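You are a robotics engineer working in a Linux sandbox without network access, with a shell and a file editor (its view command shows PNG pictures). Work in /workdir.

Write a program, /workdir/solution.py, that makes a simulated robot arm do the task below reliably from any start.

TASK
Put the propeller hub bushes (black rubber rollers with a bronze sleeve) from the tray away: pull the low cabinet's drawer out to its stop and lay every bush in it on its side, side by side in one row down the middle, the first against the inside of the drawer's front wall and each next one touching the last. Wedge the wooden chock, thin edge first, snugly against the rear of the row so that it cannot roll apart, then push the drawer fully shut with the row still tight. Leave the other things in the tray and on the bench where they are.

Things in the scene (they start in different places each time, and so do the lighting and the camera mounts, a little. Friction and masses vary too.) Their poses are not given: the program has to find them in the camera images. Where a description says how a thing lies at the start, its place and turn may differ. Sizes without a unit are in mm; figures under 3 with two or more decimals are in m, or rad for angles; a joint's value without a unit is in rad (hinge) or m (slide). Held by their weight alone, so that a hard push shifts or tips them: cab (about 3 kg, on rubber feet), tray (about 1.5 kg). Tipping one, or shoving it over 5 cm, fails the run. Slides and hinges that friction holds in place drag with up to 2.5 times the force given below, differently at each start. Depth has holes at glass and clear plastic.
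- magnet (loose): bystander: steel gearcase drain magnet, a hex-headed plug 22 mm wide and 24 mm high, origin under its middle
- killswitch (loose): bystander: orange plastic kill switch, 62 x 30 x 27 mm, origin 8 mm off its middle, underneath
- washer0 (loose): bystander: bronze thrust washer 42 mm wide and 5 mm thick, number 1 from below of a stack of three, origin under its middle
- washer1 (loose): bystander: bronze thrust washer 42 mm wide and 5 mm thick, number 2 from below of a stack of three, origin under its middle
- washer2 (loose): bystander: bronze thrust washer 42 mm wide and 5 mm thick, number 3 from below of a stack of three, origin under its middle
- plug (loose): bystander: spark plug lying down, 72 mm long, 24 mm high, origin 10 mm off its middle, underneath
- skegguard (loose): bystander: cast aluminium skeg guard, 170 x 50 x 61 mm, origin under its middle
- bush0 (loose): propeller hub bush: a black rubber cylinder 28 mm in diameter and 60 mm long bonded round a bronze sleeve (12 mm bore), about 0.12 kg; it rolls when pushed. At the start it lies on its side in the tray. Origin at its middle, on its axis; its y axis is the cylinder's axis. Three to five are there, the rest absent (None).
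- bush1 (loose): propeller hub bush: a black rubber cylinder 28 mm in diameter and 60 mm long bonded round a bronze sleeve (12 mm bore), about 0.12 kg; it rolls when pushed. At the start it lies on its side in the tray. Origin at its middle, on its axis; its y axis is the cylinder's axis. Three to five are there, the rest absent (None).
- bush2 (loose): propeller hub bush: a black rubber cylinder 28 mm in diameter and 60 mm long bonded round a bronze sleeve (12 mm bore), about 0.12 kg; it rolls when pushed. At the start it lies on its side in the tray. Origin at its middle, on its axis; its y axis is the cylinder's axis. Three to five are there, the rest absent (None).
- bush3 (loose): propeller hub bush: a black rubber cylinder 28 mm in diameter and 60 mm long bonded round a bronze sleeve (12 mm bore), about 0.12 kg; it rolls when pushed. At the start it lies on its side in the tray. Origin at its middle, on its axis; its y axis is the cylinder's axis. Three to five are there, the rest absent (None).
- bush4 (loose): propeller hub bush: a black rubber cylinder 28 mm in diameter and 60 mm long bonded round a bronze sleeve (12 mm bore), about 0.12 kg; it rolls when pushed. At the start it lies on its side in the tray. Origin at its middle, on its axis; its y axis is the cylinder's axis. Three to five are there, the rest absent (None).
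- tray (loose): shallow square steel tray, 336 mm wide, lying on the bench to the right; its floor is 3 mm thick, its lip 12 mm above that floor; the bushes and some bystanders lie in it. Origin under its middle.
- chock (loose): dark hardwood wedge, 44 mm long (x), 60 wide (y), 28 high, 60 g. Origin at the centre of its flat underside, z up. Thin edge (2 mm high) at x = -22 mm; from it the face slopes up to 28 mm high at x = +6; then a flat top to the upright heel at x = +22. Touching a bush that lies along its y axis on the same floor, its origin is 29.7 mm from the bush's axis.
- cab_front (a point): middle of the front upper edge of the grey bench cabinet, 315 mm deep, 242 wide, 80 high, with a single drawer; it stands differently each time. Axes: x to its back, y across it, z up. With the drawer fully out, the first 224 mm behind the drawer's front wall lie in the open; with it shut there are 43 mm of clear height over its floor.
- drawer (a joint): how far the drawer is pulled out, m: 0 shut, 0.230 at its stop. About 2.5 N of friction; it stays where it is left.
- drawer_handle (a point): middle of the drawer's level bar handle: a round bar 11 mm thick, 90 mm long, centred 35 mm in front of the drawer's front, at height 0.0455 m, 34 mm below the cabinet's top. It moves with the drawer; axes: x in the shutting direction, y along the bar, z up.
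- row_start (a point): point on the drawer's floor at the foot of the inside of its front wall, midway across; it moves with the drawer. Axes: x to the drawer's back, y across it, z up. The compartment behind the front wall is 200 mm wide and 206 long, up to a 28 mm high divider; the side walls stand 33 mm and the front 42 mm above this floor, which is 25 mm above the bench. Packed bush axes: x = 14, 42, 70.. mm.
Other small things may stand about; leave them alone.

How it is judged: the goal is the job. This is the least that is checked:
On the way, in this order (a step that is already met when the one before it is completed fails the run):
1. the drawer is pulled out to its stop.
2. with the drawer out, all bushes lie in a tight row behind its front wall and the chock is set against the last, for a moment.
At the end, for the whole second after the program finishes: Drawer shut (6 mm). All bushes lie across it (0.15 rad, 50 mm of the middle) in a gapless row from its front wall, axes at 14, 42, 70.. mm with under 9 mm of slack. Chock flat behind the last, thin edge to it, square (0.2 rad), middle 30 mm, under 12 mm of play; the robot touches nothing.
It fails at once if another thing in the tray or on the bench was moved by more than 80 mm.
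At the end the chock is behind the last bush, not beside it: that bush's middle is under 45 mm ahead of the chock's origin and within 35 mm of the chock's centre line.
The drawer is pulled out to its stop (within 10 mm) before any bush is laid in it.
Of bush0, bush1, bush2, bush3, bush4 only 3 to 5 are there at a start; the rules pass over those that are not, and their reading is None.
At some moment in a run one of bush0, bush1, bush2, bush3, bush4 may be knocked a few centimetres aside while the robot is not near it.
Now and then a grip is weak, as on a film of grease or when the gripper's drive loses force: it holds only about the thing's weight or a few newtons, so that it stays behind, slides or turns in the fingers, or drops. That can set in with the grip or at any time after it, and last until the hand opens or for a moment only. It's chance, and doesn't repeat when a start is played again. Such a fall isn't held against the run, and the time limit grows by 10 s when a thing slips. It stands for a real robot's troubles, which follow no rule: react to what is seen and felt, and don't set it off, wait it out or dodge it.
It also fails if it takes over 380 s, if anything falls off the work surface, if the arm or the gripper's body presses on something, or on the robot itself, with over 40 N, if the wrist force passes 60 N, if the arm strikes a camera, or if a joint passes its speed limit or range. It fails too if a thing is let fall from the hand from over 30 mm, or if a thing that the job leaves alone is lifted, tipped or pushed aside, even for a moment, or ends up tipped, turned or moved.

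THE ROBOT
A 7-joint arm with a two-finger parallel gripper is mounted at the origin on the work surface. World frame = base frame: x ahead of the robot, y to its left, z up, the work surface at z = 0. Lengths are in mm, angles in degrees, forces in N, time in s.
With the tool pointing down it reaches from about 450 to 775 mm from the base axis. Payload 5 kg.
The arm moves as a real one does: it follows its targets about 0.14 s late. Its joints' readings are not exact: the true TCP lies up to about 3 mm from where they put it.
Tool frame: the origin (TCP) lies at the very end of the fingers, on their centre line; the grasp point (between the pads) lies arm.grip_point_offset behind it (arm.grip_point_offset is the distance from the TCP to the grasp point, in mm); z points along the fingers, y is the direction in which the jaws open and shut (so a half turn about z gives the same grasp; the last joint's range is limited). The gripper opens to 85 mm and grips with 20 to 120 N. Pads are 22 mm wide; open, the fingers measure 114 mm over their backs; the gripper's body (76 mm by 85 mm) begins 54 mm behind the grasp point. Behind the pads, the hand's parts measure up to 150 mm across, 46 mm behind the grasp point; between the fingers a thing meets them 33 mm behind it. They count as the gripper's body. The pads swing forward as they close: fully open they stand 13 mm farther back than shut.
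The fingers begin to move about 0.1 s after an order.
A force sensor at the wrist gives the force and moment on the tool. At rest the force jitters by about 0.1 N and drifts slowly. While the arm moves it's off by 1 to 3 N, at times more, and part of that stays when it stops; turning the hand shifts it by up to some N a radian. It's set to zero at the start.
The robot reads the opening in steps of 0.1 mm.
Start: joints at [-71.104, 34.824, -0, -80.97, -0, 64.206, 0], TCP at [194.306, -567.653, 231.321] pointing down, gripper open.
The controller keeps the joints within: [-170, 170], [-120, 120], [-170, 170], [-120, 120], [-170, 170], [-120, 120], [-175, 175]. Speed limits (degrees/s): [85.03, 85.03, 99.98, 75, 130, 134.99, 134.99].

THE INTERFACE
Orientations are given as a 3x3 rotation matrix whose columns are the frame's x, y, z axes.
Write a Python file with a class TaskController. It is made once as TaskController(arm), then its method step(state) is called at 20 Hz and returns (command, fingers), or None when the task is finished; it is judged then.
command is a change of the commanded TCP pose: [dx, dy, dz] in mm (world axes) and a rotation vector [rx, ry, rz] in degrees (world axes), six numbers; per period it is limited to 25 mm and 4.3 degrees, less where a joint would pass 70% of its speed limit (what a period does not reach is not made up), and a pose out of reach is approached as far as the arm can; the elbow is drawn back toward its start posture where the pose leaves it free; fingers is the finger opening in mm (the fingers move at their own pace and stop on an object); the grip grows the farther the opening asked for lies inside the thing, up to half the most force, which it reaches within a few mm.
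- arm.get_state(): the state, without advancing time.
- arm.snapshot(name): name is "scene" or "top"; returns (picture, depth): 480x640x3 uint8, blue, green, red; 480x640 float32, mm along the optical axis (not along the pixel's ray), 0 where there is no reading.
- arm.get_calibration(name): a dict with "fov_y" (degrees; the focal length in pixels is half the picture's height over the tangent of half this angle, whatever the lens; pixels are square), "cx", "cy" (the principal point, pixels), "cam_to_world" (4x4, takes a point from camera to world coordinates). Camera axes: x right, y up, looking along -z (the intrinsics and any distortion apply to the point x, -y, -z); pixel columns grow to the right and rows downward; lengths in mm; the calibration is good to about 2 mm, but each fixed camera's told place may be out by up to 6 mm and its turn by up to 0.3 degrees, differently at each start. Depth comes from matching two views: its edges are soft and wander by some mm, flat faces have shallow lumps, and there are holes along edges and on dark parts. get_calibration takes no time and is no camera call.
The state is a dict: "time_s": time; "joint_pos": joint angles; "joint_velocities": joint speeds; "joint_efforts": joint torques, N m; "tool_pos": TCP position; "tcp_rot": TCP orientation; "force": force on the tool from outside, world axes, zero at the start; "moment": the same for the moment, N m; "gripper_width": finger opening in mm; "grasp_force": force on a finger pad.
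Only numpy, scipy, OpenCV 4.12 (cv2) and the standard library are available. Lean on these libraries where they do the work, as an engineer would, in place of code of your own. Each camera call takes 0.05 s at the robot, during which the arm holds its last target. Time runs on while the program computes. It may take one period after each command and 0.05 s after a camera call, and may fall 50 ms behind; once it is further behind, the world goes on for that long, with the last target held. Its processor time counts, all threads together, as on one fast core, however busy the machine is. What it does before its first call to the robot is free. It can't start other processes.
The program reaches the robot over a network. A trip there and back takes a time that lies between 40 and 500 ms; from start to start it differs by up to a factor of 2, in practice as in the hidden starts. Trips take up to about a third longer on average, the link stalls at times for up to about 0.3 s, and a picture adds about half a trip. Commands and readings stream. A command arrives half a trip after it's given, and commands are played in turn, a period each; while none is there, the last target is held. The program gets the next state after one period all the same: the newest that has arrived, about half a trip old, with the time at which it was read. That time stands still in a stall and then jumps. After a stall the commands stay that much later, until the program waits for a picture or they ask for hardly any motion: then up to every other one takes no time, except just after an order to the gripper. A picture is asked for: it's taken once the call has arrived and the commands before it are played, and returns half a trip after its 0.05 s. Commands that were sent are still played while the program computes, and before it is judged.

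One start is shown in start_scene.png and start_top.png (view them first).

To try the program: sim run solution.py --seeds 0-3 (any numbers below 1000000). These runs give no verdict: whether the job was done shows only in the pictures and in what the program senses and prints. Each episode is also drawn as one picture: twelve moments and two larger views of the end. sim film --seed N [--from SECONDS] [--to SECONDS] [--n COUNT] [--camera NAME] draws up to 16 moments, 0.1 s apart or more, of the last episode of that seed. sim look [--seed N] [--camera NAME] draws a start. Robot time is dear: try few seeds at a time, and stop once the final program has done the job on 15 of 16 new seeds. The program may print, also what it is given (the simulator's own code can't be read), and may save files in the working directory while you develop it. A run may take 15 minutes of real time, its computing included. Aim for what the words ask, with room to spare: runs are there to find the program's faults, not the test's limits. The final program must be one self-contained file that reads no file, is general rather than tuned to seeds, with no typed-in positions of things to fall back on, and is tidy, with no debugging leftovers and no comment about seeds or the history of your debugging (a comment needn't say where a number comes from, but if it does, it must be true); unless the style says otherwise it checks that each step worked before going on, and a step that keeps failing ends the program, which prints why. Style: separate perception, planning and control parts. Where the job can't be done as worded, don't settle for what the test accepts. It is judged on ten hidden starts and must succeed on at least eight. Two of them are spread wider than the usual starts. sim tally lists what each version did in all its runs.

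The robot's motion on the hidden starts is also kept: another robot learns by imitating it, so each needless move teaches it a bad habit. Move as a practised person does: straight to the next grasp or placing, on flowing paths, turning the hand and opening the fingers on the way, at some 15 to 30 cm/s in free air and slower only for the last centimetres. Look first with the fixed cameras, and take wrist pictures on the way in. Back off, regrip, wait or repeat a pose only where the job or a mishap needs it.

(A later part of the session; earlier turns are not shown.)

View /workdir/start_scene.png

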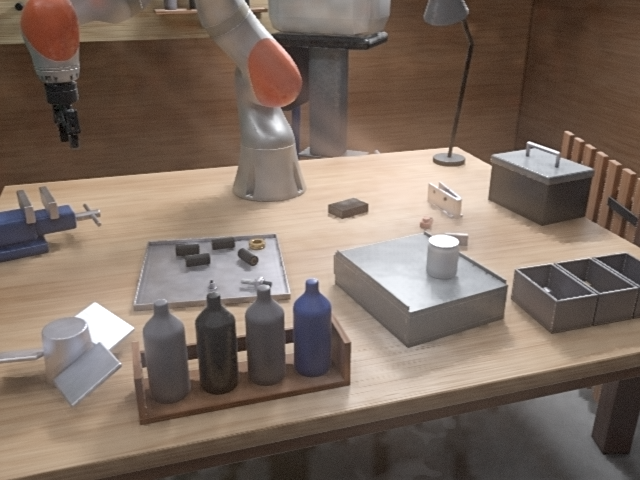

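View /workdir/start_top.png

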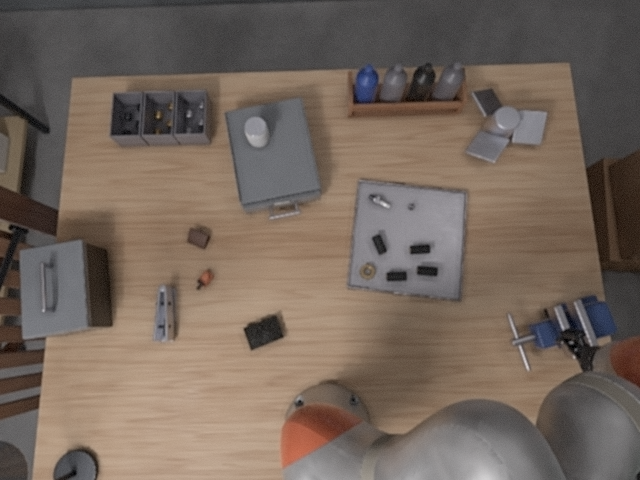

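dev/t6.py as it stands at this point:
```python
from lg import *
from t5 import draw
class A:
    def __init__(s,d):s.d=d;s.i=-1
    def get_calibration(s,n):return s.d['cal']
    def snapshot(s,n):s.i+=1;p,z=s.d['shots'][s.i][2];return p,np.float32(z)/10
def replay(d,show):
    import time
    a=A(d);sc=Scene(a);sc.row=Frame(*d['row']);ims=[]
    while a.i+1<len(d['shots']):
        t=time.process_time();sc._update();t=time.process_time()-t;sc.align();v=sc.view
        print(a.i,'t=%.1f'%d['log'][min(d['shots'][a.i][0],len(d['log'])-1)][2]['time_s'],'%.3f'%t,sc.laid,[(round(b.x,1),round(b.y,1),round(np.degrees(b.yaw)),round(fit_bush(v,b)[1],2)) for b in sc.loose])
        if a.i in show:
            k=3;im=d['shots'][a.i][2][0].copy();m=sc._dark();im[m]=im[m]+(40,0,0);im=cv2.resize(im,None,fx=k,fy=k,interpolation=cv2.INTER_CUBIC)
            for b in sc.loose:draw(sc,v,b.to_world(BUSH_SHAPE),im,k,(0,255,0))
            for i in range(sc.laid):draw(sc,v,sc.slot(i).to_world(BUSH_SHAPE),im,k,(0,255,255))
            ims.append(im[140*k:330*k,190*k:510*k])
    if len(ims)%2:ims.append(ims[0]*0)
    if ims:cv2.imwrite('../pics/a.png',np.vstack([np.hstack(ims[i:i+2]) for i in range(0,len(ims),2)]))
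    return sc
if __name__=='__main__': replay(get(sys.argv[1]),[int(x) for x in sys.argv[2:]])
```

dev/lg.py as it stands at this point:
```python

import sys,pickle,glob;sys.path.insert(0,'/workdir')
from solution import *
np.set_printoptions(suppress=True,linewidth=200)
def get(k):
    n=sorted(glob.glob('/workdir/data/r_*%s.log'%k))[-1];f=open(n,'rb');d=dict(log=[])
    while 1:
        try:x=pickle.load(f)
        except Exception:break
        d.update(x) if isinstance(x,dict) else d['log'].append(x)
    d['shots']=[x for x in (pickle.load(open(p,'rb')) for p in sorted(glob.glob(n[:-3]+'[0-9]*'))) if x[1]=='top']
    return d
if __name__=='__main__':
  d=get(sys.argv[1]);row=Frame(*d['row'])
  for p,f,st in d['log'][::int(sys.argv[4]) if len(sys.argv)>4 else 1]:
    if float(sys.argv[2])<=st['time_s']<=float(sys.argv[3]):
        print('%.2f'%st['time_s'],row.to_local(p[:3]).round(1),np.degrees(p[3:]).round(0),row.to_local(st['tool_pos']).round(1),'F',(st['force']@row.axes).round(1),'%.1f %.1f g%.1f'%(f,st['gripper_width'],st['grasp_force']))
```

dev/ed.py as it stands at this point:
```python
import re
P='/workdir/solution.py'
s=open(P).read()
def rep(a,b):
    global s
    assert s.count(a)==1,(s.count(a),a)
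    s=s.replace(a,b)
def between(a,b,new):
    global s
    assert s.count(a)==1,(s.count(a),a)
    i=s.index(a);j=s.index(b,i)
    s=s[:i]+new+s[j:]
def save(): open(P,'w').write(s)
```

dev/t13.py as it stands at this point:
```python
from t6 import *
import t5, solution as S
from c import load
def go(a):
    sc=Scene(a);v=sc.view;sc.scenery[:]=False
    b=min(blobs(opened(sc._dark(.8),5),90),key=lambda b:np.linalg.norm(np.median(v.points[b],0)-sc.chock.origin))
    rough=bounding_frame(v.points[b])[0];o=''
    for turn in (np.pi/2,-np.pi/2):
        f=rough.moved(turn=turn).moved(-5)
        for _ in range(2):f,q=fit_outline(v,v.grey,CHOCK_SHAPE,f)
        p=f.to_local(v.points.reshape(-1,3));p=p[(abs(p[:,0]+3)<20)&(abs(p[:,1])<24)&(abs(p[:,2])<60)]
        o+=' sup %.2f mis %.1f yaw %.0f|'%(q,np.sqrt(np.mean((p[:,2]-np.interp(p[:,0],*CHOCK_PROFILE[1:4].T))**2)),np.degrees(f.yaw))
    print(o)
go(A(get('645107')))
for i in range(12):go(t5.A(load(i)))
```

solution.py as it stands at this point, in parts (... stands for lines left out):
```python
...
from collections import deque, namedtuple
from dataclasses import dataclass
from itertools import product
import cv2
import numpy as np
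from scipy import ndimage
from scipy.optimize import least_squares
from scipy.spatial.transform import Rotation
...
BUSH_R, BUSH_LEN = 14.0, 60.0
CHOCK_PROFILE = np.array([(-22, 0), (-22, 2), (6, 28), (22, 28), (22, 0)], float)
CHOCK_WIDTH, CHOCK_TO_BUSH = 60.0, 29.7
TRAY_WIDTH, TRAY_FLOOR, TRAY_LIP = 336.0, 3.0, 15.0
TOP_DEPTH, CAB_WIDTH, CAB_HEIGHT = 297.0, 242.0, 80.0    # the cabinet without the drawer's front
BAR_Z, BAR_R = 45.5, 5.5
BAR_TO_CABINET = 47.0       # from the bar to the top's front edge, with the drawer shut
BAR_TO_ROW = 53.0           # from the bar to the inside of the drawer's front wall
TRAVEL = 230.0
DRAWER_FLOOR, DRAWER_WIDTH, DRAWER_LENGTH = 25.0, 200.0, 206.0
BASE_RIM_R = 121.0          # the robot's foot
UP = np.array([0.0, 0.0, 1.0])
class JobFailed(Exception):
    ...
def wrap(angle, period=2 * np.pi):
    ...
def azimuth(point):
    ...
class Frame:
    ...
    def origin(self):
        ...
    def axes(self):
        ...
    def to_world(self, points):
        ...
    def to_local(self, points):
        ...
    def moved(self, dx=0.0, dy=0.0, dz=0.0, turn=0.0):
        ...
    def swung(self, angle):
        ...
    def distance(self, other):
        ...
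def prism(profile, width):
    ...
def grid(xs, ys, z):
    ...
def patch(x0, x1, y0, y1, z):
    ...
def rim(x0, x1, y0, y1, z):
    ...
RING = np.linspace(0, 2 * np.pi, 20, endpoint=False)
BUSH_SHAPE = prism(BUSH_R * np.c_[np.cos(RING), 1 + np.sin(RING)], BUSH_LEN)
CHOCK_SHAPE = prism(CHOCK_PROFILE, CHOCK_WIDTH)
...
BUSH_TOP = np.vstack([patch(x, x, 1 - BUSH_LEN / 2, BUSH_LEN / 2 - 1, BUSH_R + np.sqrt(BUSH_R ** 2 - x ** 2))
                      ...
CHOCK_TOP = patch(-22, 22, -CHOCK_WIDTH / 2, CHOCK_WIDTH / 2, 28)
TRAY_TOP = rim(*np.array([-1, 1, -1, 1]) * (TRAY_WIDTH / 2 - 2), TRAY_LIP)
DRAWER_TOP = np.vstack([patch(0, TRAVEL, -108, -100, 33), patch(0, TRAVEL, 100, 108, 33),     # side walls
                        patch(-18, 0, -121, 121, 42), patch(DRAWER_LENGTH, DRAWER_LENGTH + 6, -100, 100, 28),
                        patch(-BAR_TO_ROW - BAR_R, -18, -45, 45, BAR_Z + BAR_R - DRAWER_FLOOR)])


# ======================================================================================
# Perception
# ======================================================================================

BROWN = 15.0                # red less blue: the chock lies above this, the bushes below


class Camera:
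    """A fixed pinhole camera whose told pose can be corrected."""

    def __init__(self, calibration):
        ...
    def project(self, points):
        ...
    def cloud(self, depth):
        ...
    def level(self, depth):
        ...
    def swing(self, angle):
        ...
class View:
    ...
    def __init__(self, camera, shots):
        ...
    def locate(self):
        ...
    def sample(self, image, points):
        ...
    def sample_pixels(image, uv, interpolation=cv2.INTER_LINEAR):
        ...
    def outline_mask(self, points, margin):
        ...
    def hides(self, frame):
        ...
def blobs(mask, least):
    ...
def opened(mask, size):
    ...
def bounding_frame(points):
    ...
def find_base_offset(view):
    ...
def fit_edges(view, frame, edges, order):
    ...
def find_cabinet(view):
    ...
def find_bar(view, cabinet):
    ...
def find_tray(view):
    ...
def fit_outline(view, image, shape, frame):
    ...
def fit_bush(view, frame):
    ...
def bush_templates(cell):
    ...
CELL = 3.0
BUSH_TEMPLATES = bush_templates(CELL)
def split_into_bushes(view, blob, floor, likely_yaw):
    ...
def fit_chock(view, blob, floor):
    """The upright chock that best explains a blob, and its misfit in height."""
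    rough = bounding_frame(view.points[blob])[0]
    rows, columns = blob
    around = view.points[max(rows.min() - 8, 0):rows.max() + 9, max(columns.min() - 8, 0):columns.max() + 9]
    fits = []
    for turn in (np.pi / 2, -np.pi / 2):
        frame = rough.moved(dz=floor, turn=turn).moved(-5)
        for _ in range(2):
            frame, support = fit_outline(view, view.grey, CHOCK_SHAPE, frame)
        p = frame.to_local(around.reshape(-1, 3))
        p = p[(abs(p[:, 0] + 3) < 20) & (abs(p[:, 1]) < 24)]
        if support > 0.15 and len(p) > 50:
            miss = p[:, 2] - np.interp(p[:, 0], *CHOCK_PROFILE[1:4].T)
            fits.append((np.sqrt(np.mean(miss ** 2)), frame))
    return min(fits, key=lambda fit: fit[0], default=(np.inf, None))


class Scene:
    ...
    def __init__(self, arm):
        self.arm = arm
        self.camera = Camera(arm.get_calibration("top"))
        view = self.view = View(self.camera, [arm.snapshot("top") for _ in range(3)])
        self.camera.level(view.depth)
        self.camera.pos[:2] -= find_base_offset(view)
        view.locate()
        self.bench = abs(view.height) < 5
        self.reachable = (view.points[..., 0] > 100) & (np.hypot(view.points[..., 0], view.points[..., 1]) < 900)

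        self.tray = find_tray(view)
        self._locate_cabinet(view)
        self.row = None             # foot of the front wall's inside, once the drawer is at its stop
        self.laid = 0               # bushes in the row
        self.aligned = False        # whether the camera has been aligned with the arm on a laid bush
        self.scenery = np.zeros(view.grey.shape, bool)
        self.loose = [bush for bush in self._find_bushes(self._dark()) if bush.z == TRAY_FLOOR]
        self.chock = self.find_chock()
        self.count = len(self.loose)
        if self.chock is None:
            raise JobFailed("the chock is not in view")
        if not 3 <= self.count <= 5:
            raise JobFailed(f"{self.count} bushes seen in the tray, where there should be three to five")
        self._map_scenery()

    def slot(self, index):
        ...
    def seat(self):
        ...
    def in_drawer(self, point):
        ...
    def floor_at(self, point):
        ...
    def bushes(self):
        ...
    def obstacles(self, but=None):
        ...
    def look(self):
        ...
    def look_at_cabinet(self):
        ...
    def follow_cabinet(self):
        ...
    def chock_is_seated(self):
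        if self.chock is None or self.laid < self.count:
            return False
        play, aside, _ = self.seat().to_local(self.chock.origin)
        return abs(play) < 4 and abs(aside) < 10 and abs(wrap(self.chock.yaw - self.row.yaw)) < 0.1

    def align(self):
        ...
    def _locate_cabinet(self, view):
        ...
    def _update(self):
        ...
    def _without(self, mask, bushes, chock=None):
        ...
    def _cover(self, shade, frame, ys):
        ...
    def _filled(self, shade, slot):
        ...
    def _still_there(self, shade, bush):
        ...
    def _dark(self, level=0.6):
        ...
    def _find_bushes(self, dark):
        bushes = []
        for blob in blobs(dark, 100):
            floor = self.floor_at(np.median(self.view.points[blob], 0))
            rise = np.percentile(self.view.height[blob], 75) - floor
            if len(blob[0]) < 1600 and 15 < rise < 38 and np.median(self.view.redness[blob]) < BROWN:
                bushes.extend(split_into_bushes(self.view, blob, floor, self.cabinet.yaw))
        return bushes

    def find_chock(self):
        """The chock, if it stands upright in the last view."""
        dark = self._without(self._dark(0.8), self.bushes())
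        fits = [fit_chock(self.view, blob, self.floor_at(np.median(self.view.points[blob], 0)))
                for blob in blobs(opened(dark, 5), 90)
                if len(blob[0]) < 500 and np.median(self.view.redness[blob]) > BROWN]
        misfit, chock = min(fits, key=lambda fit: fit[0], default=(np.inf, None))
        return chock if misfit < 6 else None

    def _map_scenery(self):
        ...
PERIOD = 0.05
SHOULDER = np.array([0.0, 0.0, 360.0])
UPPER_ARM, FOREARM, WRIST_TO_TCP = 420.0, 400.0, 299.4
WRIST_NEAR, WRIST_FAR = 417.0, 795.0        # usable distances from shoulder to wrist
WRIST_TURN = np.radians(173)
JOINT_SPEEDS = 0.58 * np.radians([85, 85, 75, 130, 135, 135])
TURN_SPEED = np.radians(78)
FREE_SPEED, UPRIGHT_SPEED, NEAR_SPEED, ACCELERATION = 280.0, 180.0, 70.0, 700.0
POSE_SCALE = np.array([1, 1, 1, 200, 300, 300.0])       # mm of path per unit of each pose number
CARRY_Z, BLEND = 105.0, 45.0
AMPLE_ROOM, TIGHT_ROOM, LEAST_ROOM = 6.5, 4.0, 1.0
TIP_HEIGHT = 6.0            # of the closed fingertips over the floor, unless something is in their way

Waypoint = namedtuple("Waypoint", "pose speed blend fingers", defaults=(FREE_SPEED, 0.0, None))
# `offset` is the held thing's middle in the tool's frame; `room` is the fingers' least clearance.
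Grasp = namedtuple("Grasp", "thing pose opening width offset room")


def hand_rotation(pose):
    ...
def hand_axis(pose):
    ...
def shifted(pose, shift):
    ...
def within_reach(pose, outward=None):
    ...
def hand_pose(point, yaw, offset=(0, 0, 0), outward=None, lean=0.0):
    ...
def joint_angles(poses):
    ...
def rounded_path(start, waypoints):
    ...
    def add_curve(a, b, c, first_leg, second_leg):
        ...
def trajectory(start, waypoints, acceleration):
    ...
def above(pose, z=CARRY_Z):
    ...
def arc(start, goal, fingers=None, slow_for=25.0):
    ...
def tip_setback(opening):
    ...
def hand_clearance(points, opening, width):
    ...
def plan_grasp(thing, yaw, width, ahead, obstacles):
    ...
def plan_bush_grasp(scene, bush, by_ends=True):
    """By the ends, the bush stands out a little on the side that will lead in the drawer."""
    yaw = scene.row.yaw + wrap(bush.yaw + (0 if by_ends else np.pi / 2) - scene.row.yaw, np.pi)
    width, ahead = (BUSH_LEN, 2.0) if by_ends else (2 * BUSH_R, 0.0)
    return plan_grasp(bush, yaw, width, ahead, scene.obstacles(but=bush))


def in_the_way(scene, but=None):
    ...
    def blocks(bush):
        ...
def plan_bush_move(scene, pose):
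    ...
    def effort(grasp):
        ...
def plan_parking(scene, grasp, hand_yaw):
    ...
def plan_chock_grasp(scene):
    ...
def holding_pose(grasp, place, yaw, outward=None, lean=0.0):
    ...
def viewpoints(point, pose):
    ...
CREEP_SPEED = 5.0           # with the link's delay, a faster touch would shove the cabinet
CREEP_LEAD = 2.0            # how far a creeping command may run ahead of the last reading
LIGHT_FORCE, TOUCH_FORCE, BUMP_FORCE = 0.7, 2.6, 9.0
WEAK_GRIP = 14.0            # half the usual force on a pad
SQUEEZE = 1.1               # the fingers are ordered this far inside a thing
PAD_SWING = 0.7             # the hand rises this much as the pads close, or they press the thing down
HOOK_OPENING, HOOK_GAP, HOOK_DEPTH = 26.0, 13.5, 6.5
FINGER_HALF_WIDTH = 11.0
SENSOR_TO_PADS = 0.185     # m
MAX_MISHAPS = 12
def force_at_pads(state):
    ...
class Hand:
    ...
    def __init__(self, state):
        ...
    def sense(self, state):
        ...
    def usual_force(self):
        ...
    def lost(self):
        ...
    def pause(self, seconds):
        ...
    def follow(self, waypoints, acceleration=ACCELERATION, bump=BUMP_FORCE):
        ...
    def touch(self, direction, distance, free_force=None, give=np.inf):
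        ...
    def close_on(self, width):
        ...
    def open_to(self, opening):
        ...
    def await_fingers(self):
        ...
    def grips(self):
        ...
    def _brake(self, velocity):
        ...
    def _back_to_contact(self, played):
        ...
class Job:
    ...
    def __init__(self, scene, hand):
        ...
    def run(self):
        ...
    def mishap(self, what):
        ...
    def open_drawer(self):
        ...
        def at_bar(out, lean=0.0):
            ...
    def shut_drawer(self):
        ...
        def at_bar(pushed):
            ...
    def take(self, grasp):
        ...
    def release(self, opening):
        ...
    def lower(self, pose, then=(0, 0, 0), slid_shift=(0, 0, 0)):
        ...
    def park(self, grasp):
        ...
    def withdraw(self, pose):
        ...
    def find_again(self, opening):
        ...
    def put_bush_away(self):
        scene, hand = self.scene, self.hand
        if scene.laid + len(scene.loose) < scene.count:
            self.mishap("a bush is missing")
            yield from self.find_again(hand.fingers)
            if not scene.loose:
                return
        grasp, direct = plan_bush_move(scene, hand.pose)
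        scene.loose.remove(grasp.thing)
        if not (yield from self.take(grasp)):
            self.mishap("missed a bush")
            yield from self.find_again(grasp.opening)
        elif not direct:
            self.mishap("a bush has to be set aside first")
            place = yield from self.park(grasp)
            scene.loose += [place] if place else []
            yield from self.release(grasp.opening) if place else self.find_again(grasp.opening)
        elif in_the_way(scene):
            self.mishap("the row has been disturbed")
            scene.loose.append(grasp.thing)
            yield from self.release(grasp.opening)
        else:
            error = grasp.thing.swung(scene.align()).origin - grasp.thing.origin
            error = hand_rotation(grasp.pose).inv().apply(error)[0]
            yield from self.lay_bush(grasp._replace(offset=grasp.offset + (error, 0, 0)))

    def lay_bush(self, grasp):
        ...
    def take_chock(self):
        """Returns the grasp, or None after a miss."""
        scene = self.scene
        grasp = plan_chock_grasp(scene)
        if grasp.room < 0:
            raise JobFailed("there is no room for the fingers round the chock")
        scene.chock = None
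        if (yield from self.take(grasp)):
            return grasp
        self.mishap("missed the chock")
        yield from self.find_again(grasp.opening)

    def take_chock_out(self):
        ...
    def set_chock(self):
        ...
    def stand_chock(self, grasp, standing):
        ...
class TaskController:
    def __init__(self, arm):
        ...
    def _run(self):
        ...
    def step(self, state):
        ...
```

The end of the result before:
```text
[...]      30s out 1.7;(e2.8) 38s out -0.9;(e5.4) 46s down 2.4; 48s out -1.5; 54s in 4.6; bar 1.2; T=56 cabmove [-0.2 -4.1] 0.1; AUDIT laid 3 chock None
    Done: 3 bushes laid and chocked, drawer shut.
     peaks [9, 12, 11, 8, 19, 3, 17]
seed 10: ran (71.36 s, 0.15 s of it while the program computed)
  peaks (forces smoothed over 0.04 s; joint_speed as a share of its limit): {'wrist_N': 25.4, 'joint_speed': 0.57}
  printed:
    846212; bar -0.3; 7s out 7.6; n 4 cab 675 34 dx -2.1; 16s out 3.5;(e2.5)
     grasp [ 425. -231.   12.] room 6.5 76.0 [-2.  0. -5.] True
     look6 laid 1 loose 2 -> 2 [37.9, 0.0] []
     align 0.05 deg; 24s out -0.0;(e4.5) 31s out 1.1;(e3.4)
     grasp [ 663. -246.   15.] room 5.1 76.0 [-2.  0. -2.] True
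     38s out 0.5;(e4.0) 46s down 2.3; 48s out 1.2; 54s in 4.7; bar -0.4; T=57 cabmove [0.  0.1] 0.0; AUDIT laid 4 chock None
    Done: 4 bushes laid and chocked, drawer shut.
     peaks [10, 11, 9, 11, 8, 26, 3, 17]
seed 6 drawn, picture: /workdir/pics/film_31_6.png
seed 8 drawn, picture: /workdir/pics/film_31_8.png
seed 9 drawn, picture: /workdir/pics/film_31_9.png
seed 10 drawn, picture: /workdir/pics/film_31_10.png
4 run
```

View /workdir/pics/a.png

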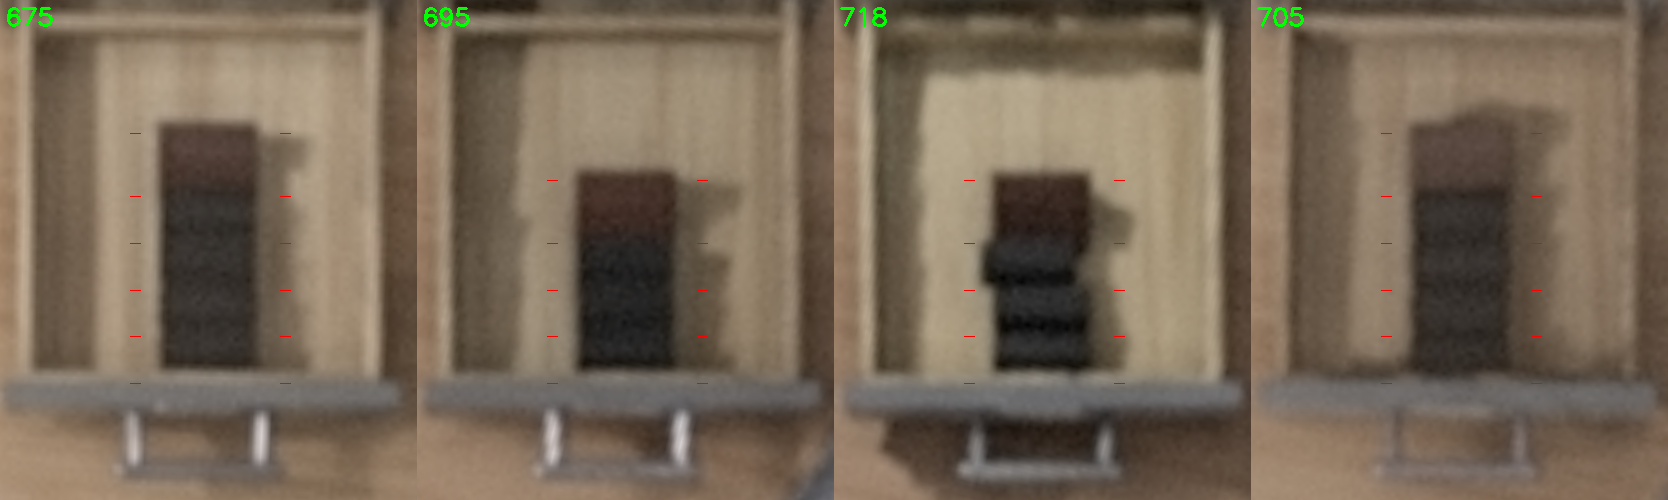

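```bash
cd /workdir/dev; cat > t14.py <<'E'
from t6 import *
import solution as S
d=get('846282');a=A(d);sc=Scene(a);sc.row=Frame(*d['row']);sc.laid=0;sc.loose=[]
for k in(8,9,10,12,13,16):
    a.i=k-1;sc._update();v=sc.view;dk=sc._dark()
    for b in blobs(dk,60):
      if sc.in_drawer(np.median(v.points[b],0)):
        print(k,sc.row.to_local(np.median(v.points[b],0)).round(),len(b[0]),np.median(v.redness[b]).round(3),np.percentile(v.height[b],75).round(),np.median(v.grey[b]),[(sc.row.to_local(f.origin).round(),v.hides(f)) for f in split_into_bushes(v,b,25,sc.row.yaw)])
o=S.fit_chock
def f(v,b,fl):
    r=o(v,b,fl);print('  ',len(b[0]),r);return r
S.fit_chock=f
for key in('846282','846140','846033'):
    d=get(key);a=A(d);sc=Scene(a);sc.row=Frame(*d['row']);sc.laid=sc.count;sc.loose=[];sc.chock=None;a.i=len(d['shots'])-3;sc._update();print(key,sc.laid,sc.seat());v=sc.view
    dark=sc._without(sc._dark(.8),sc.bushes())
    for b in blobs(opened(dark,5),30):print('blob',len(b[0]),np.median(v.points[b],0),np.median(v.redness[b]))
    sc.find_chock()
E
python3 t14.py | sed 's/np.float64//g'; python3 t6.py 846282 6 8 10 13 14 16 >/dev/null; python3 lg.py 846282 46 52.2 4;
```

View /workdir/pics/a.png

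```text
8 [157.  73.  23.] 188 14.0 50.0 53.281 [(array([157.,  73.,   0.]), np.False_)]
8 [28. -1. 23.] 220 15.0 51.0 50.2025 [(array([31.,  2.,  0.]), np.False_)]
9 [157.  74.  22.] 200 15.0 50.0 53.6865 [(array([157.,  74.,   0.]), np.False_)]
9 [28. -1. 23.] 214 15.0 51.0 49.8145 [(array([30.,  2.,  0.]), np.False_)]
12 [157.  74.  22.] 192 14.0 50.0 53.722 [(array([157.,  73.,   0.]), np.False_)]
12 [28.  1. 23.] 185 15.0 51.0 49.893 [(array([31.,  2.,  0.]), np.False_)]
13 [157.  76.  23.] 188 14.0 50.0 55.2595 [(array([158.,  74.,   0.]), np.False_)]
13 [28. -1. 24.] 204 15.0 52.0 51.338 [(array([31.,  2.,  0.]), np.False_)]
16 [151.  74.  22.] 188 15.0 50.0 55.165 [(array([150.,  74.,   0.]), np.False_)]
16 [28.  1. 23.] 193 14.0 50.0 50.523 [(array([30.,  2.,  0.]), np.False_)]
   202 ((1.5747215231702218), Frame(x=(576.8192502466493), y=(406.5862291749341), z=(0.0), yaw=(2.912155910600591)))
   372 ((17.690683428404096), Frame(x=(322.3663998122681), y=(485.39277646142386), z=(0.0), yaw=(1.933633866335287)))
   163 ((41.079802753655585), Frame(x=(104.87798395271375), y=(-32.11169552481507), z=(0.0), yaw=(3.253552600197394)))
846282 4 Frame(x=(609.963106266964), y=(109.08177379850922), z=(25.0), yaw=(0.17966503481115093))
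blob 266 [617.22107  112.98192   44.371307] 26.0
blob 220 [490.97403    -1.0095664  54.34284  ] 14.0
blob 41 [473.86487   52.871128  37.314102] 12.0
   266 ((7.349161726931231), Frame(x=(614.2362250274595), y=(112.48174434819038), z=(25.0), yaw=(0.22694878518684541)))
   213 ((1.7508127326246645), Frame(x=(404.94086189265204), y=(391.2599907865547), z=(0.0), yaw=(-1.8032687379673882)))
   259 ((18.262182397634994), Frame(x=(325.9919404213086), y=(487.17930051447), z=(0.0), yaw=(1.213893488056671)))
   164 ((54.79262681359962), Frame(x=(97.88285518549377), y=(-27.007177875207805), z=(0.0), yaw=(-0.20560398943207145)))
846140 3 Frame(x=(575.1250808857467), y=(15.392921949202567), z=(25.0), yaw=(0.25453584452011685))
blob 264 [582.1195    16.054508  44.68804 ] 28.0
blob 601 [467.94547 -22.58381  60.56456] 9.0
   264 ((7.359459581756428), Frame(x=(577.7565576120601), y=(15.038147685492834), z=(25.0), yaw=(0.2688153943225253)))
   198 ((1.9125764719586626), Frame(x=(581.6151479861661), y=(397.03984316141526), z=(0.0), yaw=(-2.0408743290407285)))
   318 ((18.23270776235545), Frame(x=(309.3707052490847), y=(456.46193334357844), z=(0.0), yaw=(1.4298831858897612)))
846033 3 Frame(x=(598.6630026478568), y=(55.97167691521654), z=(25.0), yaw=(0.2511810336968119))
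blob 51 [717.59015   45.178215  43.966167] 33.0
blob 274 [603.0775    54.653946  45.990448] 23.0
blob 81 [492.35938   -9.110234  42.85875 ] 6.0
blob 40 [474.2807   63.3024   34.55875] 7.0
blob 30 [ 219.48083 -703.3622    51.3434 ] -3.0
   274 ((8.463897849786482), Frame(x=(600.2343762003823), y=(55.632618518619815), z=(25.0), yaw=(0.2428710142997988)))
46.10 [ -84.7 -311.3  145. ] [5. 0. 0.] [ -67.9 -299.3  145. ] F [-2.  -0.  -0.1] 76.0 76.0 g0.0
46.30 [-122.1 -338.1  145. ] [5. 0. 0.] [ -71.7 -302.   145. ] F [-1.3  0.2 -0. ] 76.0 76.0 g0.0
46.50 [-166.4 -370.   145. ] [5. 0. 0.] [ -92.7 -317.3  145. ] F [-1.1 -0.3 -0.5] 76.0 76.0 g0.0
46.70 [-210.8 -401.8  145. ] [5. 0. 0.] [-131.7 -345.7  145. ] F [-1.9  0.1 -0.1] 76.0 76.0 g0.0
46.90 [-255.1 -433.6  145. ] [5. 0. 0.] [-175.6 -377.2  145. ] F [-0.7 -1.1 -1.8] 76.0 76.0 g0.0
47.10 [-299.5 -465.4  145. ] [5. 0. 0.] [-219.9 -409.   145. ] F [-2.2  0.  -0.1] 76.0 76.0 g0.0
47.30 [-331.9 -488.7  145. ] [5. 0. 0.] [-264.2 -440.8  145. ] F [-1.6 -0.3 -1.6] 76.0 76.0 g0.0
47.50 [-342.7 -496.4  145. ] [5. 0. 0.] [-306.5 -471.1  145. ] F [-3.1  0.2 -0. ] 76.0 76.0 g0.0
48.02 [-334.1 -486.7  143.9] [4. 0. 0.] [-342.6 -496.3  145. ] F [-2.1 -0.3 -0. ] 44.0 76.0 g0.0
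48.22 [-308.4 -457.5  140.5] [-1.  0.  0.] [-341.3 -494.9  144.8] F [-3.1 -0.7  0.5] 44.0 65.6 g0.0
48.42 [-272.  -416.   135.8] [-6.  0.  0.] [-328.5 -480.5  143.1] F [-3.4 -0.  -0.7] 44.0 44.0 g0.0
48.62 [-235.4 -374.3  131. ] [-12.   0.   0.] [-299.5 -448.1  139.4] F [-1.5  0.5 -2.3] 44.0 44.0 g0.0
48.82 [-198.8 -332.6  126.2] [-18.   0.   0.] [-263.6 -407.4  134.7] F [-2.6 -0.3 -2.3] 44.0 44.0 g0.0
49.02 [-162.2 -290.9  121.4] [-24.   0.   0.] [-227.  -365.8  129.9] F [-0.9  0.3  0. ] 44.0 44.0 g0.0
49.22 [-125.5 -249.2  116.6] [-29.   0.   0.] [-190.4 -324.1  125.2] F [-1.3  0.1  0.4] 44.0 44.0 g0.0
49.42 [ -88.9 -207.6  111.8] [-35.   0.   0.] [-153.9 -282.5  120.4] F [-1.2  0.6 -0. ] 44.0 44.0 g0.0
49.62 [ -52.3 -165.9  107. ] [-41.   0.   0.] [-117.3 -240.9  115.6] F [-2.  -0.2  0.3] 44.0 44.0 g0.0
49.82 [ -15.7 -124.2  102.2] [-47.   0.   0.] [ -80.7 -199.3  110.8] F [-1.1  0.8  0.6] 44.0 44.0 g0.0
50.02 [ 20.9 -82.5  97.4] [-53.   0.   0.] [ -44.1 -157.6  106.1] F [ 0.1 -0.  -1.1] 44.0 44.0 g0.0
50.21 [ 57.5 -40.8  92.6] [-58.   0.   0.] [  -9.1 -117.7  101.5] F [-1.4  0.9  0.3] 44.0 44.0 g0.0
50.42 [94.1  0.9 87.8] [-64.   0.   0.] [ 29.1 -74.3  96.5] F [-1.5  0.5 -0.2] 44.0 44.0 g0.0
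50.62 [130.5  42.3  82.8] [-70.   0.   0.] [ 65.7 -32.6  91.7] F [-0.8 -0.9  0.4] 44.0 44.0 g0.0
50.82 [151.3  66.   59.4] [-73.   0.   0.] [102.4   9.1  86.9] F [-0.8 -0.3 -1. ] 44.0 44.0 g0.0
51.02 [154.1  69.2  33.9] [-74.   0.   0.] [136.   47.7  78.1] F [1.2 1.5 1.4] 44.0 44.0 g0.0
51.22 [154.1  69.2  20. ] [-74.   0.   0.] [151.4  66.   52.4] F [ 1.   1.3 -1.7] 44.0 44.0 g0.0
51.42 [154.1  69.2   9.6] [-74.   0.   0.] [153.9  68.9  31.6] F [-0.2  0.6 -0. ] 44.0 44.0 g0.0
51.93 [154.1  69.2  10.3] [-74.   0.   0.] [154.3  69.2  10.6] F [0.1 0.2 5.4] 26.9 27.1 g13.6
52.13 [154.1  69.2  10.3] [-74.   0.   0.] [154.3  69.2  10.6] F [-0.4 -0.5  6.4] 44.0 27.1 g13.6
```

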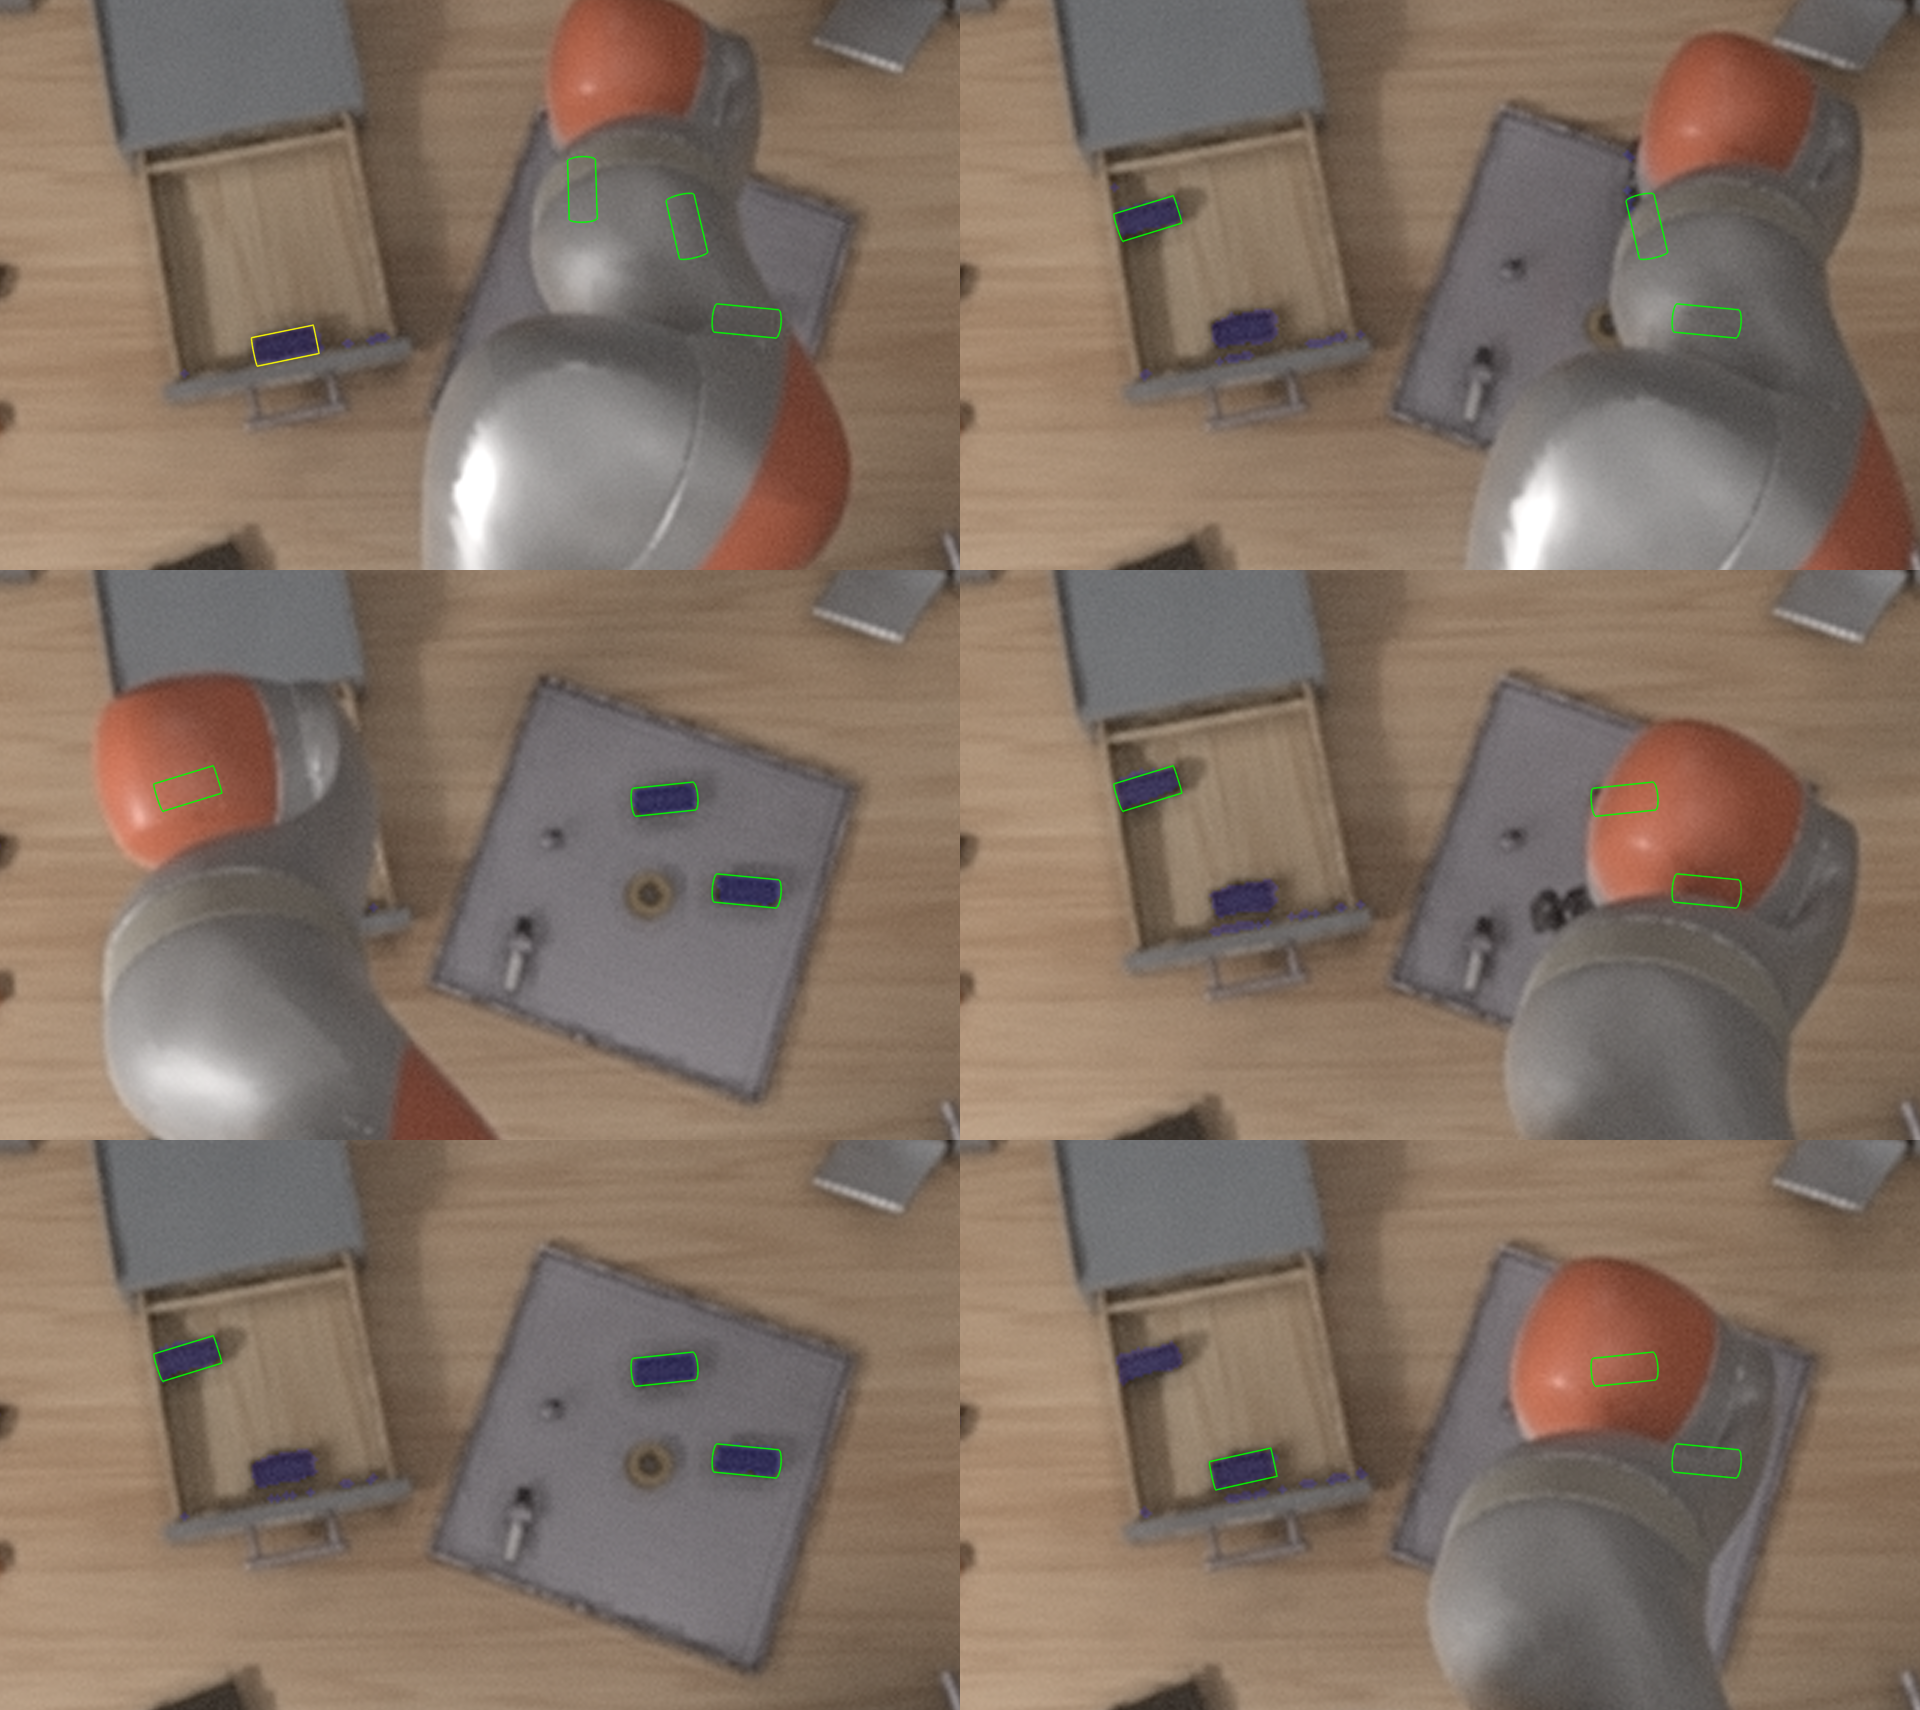

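```bash
cd /workdir/dev; python3 - <<'E'
from ed import *
rep("""            if len(blob[0]) < 1600 and 15 < rise < 38 and np.median(self.view.redness[blob]) < BROWN:
""","""            may_be_chock = self.chock is None and np.median(self.view.redness[blob]) > BROWN
            if len(blob[0]) < 1600 and 15 < rise < 38 and not may_be_chock:
""")
rep("BROWN = 15.0 ","BROWN = 18.0 ")
rep("np.median(self.view.redness[blob]) > BROWN]","np.median(self.view.redness[blob]) > 0.7 * BROWN]")
rep("        self.laid = 0               # bushes in the row\n","        self.laid = 0               # bushes in the row\n        self.chock = None           # None while its place is unknown\n")
rep("(abs(p[:, 0] + 3) < 20) &","(abs(p[:, 0] - 3) < 14) &")
rep("return abs(play) < 4 and","return abs(play) < 6 and")
rep("else (2 * BUSH_R, 0.0)","else (2 * BUSH_R - RUBBER_GIVE, 0.0)")
rep("TIP_HEIGHT = 6.0 ","RUBBER_GIVE = 0.8           # a bush gripped across is this much thinner\nTIP_HEIGHT = 6.0 ")
rep("""        scene.chock = None
        if (yield from self.take(grasp)):
            return grasp
""","""        held = yield from self.take(grasp)
        scene.chock = None
        if held:
            return grasp
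""")
rep("        elif in_the_way(scene):","        elif in_the_way(scene) or scene.laid + len(scene.loose) + 1 < scene.count:")
save()
E
sed -i 's/abs(p\[:,0\]+3)<20/abs(p[:,0]-3)<14/' t13.py; python3 t13.py; python3 t14.py | sed 's/np.float64//g' | grep -A4 '^846' | grep -v blob; python3 lg.py 846033 37 40 4; python3 lg.py 846033 47.5 56 5; python3 t6.py 846033 11 12 | tail -1
```

View /workdir/pics/a.png

```text
 sup 0.42 mis 1.5 yaw 167| sup 0.44 mis 10.3 yaw -12|
 sup 0.45 mis 8.0 yaw 177| sup 0.78 mis 2.3 yaw -24|
 sup 0.07 mis 12.3 yaw 128| sup 0.49 mis 1.9 yaw -52|
 sup 0.32 mis 13.9 yaw 149| sup 0.81 mis 2.8 yaw -31|
 sup 0.89 mis 3.3 yaw 34| sup 0.30 mis 10.9 yaw -145|
 sup 0.87 mis 3.2 yaw 20| sup 0.76 mis 10.4 yaw -161|
 sup 0.92 mis 2.8 yaw 149| sup 0.70 mis 10.7 yaw -31|
 sup 0.76 mis 2.4 yaw 159| sup 0.08 mis 10.8 yaw -21|
 sup 0.61 mis 8.2 yaw 78| sup 0.96 mis 1.9 yaw -103|
 sup 0.69 mis 7.6 yaw 63| sup 0.91 mis 1.9 yaw -117|
 sup 0.49 mis 1.8 yaw 166| sup 0.47 mis 10.3 yaw -13|
 sup 0.58 mis 10.1 yaw 90| sup 0.96 mis 2.1 yaw -92|
 sup 0.81 mis 2.1 yaw 23| sup 0.64 mis 11.9 yaw -157|
846282 4 Frame(x=(609.963106266964), y=(109.08177379850922), z=(25.0), yaw=(0.17966503481115093))
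   266 ((3.9051984180023753), Frame(x=(614.2362250274595), y=(112.48174434819038), z=(25.0), yaw=(0.22694878518684541)))
--
846140 3 Frame(x=(575.1250808857467), y=(15.392921949202567), z=(25.0), yaw=(0.25453584452011685))
   264 ((4.105173194818012), Frame(x=(577.7565576120601), y=(15.038147685492834), z=(25.0), yaw=(0.2688153943225253)))
   198 ((2.053315738825957), Frame(x=(581.6151479861661), y=(397.03984316141526), z=(0.0), yaw=(-2.0408743290407285)))
--
846033 3 Frame(x=(598.6630026478568), y=(55.97167691521654), z=(25.0), yaw=(0.2511810336968119))
37.14 [80.8 -3.9 59.7] [15.  0.  0.] [ 69.5 -75.1  79.9] F [-0.2  1.4 -1.3] 58.9 59.4 g27.8
37.33 [81.5 -0.  32.7] [14.  0.  0.] [ 77.2 -28.8  76.8] F [0.4 2.3 0.6] 58.9 59.4 g27.8
37.54 [81.5 -0.  18.8] [14.  0.  0.] [81.  -4.2 53.2] F [-0.3  2.1 -2.9] 58.9 59.4 g27.8
37.74 [81.5 -0.   7.6] [14.  0.  0.] [81.4 -0.3 31.2] F [-0.6  2.4 -1.6] 58.9 59.4 g27.8
37.94 [78.8 -0.   2.5] [14.  0.  0.] [81.4 -0.  16.5] F [-0.2  1.6 -1.7] 58.9 59.4 g27.8
38.14 [76.5 -0.   2.5] [14.  0.  0.] [81.3  0.   6.5] F [-0.1  1.7 -2.1] 58.9 59.4 g27.8
38.34 [76.3 -0.   2.5] [14.  0.  0.] [77.9  0.   2.8] F [ 0.2  1.7 -1. ] 58.9 59.4 g27.8
38.54 [77.4 -0.   2.5] [14.  0.  0.] [77.3 -0.   2.7] F [ 6.4  1.5 -0.5] 76.0 59.4 g27.9
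39.07 [77.4 -0.  10.2] [14.  0.  0.] [77.4 -0.   2.5] F [-0.5  1.4 -0. ] 76.0 76.0 g0.0
39.27 [77.5  0.2 41.8] [14.  0.  0.] [77.4  0.1  3.1] F [-0.5  1.6 -1. ] 76.0 76.0 g0.0
39.47 [80.2 10.7 74.1] [10.  0.  0.] [77.3  0.1 17.5] F [-0.9  1.6 -0.8] 76.0 76.0 g0.0
39.67 [87.9 40.5 80. ] [-2.  0.  0.] [78.   1.7 49.4] F [-0.6  0.6 -0.7] 76.0 76.0 g0.0
39.86 [96.  71.8 80. ] [-14.   0.   0.] [82.1 16.6 74.4] F [-0.7  0.6  1.3] 76.0 76.0 g0.0
47.53 [116.  -0.   2.] [14.  0.  0.] [117.7   0.    1.5] F [-3.2  2.1  9.4] 58.9 59.4 g32.9
47.78 [111.2  -0.    2. ] [14.  0.  0.] [118.   -0.    1.4] F [2.4 2.1 8.7] 58.9 59.4 g32.6
48.04 [112.7  -0.    2. ] [14.  0.  0.] [112.7  -0.    2. ] F [ 2.4  1.2 -2.3] 74.0 59.4 g31.8
48.29 [112.7  -0.    2. ] [14.  0.  0.] [111.5  -0.    2. ] F [ 1.3  1.3 -2.6] 74.0 59.4 g31.8
48.54 [112.7  -0.   23. ] [14.  0.  0.] [112.6   0.    2. ] F [-0.4  1.4  0. ] 74.0 74.0 g0.0
48.79 [104.4  -0.   65.4] [14.  0.  0.] [112.6   0.   10.1] F [-0.8  1.3 -1.9] 74.0 74.0 g0.0
49.03 [55.6  0.  80. ] [14.  0.  0.] [110.9  -0.1  45.3] F [ 1.5  0.  -0.2] 12.0 74.0 g0.0
49.29 [-3.6 -0.  80. ] [14.  0.  0.] [80.  -0.1 76.3] F [1.2 1.7 1.5] 12.0 51.2 g0.0
49.54 [-62.9  -0.   72.5] [14.  0.  0.] [24.4 -0.1 79.9] F [-0.7  1.5 -0.7] 12.0 13.4 g0.0
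49.78 [-78.5  -0.   38.2] [14.  0.  0.] [-34.6  -0.2  78.8] F [-0.4  0.7  0.3] 12.0 12.0 g0.0
50.04 [-78.5  -0.   20.7] [14.  0.  0.] [-73.4  -0.1  52.8] F [-1.8  1.  -1.2] 12.0 12.0 g0.0
50.29 [-78.3  -0.   10.5] [14.  0.  0.] [-78.3  -0.   29. ] F [-0.6  1.7 -0.5] 12.0 12.0 g0.0
50.54 [-73.5  -0.   10.5] [14.  0.  0.] [-78.5   0.   13.4] F [-0.5  1.7 -0.9] 12.0 12.0 g0.0
50.78 [-67.4  -0.   10.5] [14.  0.  0.] [-76.2   0.   10.6] F [-0.4  1.5 -0.1] 12.0 12.0 g0.0
51.04 [-58.2   0.   10.5] [14.  0.  0.] [-70.2   0.   10.5] F [-0.2  1.  -0.2] 12.0 12.0 g0.0
51.28 [-41.3   0.   10.5] [14.  0.  0.] [-63.8   0.   10.4] F [-4.3  1.3  1.8] 12.0 12.0 g1.9
51.54 [-17.5   0.   10.5] [14.  0.  0.] [-50.    0.   10.4] F [-4.5  1.8  2.5] 12.0 12.0 g2.0
51.79 [ 7.2  0.  10.5] [14.  0.  0.] [-29.    0.1  10.4] F [-5.   3.3  3.6] 12.0 12.0 g2.0
52.04 [31.9 -0.  10.5] [14.  0.  0.] [-4.5  0.1 10.5] F [-4.6  3.   3.2] 12.0 12.0 g2.0
52.29 [56.6  0.  10.5] [14.  0.  0.] [20.2  0.1 10.5] F [-4.6  3.4  4. ] 12.0 12.0 g2.0
52.54 [81.3 -0.  10.5] [14.  0.  0.] [44.9  0.1 10.5] F [-4.4  2.6  3.2] 12.0 12.0 g2.0
52.78 [106.   -0.   10.5] [14.  0.  0.] [68.8  0.1 10.5] F [-3.9  4.   3.7] 12.0 12.0 g2.0
53.04 [129.7   0.   10.5] [14.  0.  0.] [94.4  0.2 10.5] F [-4.9  3.5  2.6] 12.0 12.0 g2.0
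53.29 [146.3   0.   10.5] [14.  0.  0.] [118.9   0.2  10.5] F [-4.9  4.6  2.5] 12.0 12.0 g1.9
53.54 [155.1   0.   10.5] [14.  0.  0.] [138.9   0.2  10.5] F [-4.2  4.2  2. ] 12.0 12.0 g1.8
53.79 [156.5   0.   10.5] [14.  0.  0.] [151.3   0.2  10.5] F [-3.6  4.8  2.8] 12.0 12.0 g1.8
54.04 [157.2  -0.   10.5] [14.  0.  0.] [155.9   0.2  10.5] F [-3.9  3.8  2.9] 12.0 12.0 g1.8
54.29 [158.5  -0.   10.5] [14.  0.  0.] [156.5   0.2  10.5] F [-4.3  4.1  2.7] 12.0 12.0 g1.8
54.54 [159.7  -0.   10.5] [14.  0.  0.] [157.7   0.3  10.5] F [-4.   4.1  2.9] 12.0 12.0 g1.8
54.79 [161.   -0.   10.5] [14.  0.  0.] [158.9   0.2  10.5] F [-4.1  3.9  2.5] 12.0 12.0 g1.8
55.04 [162.2  -0.   10.5] [14.  0.  0.] [160.2   0.2  10.5] F [-4.4  4.   2.8] 12.0 12.0 g1.8
55.28 [157.6  -0.   10.5] [14.  0.  0.] [161.1   0.3  10.4] F [-8.7  4.2  5.3] 12.0 12.0 g4.2
55.54 [142.3  -0.   18. ] [14.  0.  0.] [160.8   0.2  10.4] F [-3.2  3.2  2.9] 12.0 12.0 g1.5
55.78 [141.1  -0.   58.5] [14.  0.  0.] [149.1   0.   12.5] F [-0.1  1.7 -1.5] 12.0 12.0 g0.0
17 t=68.1 0.060 3 []
```

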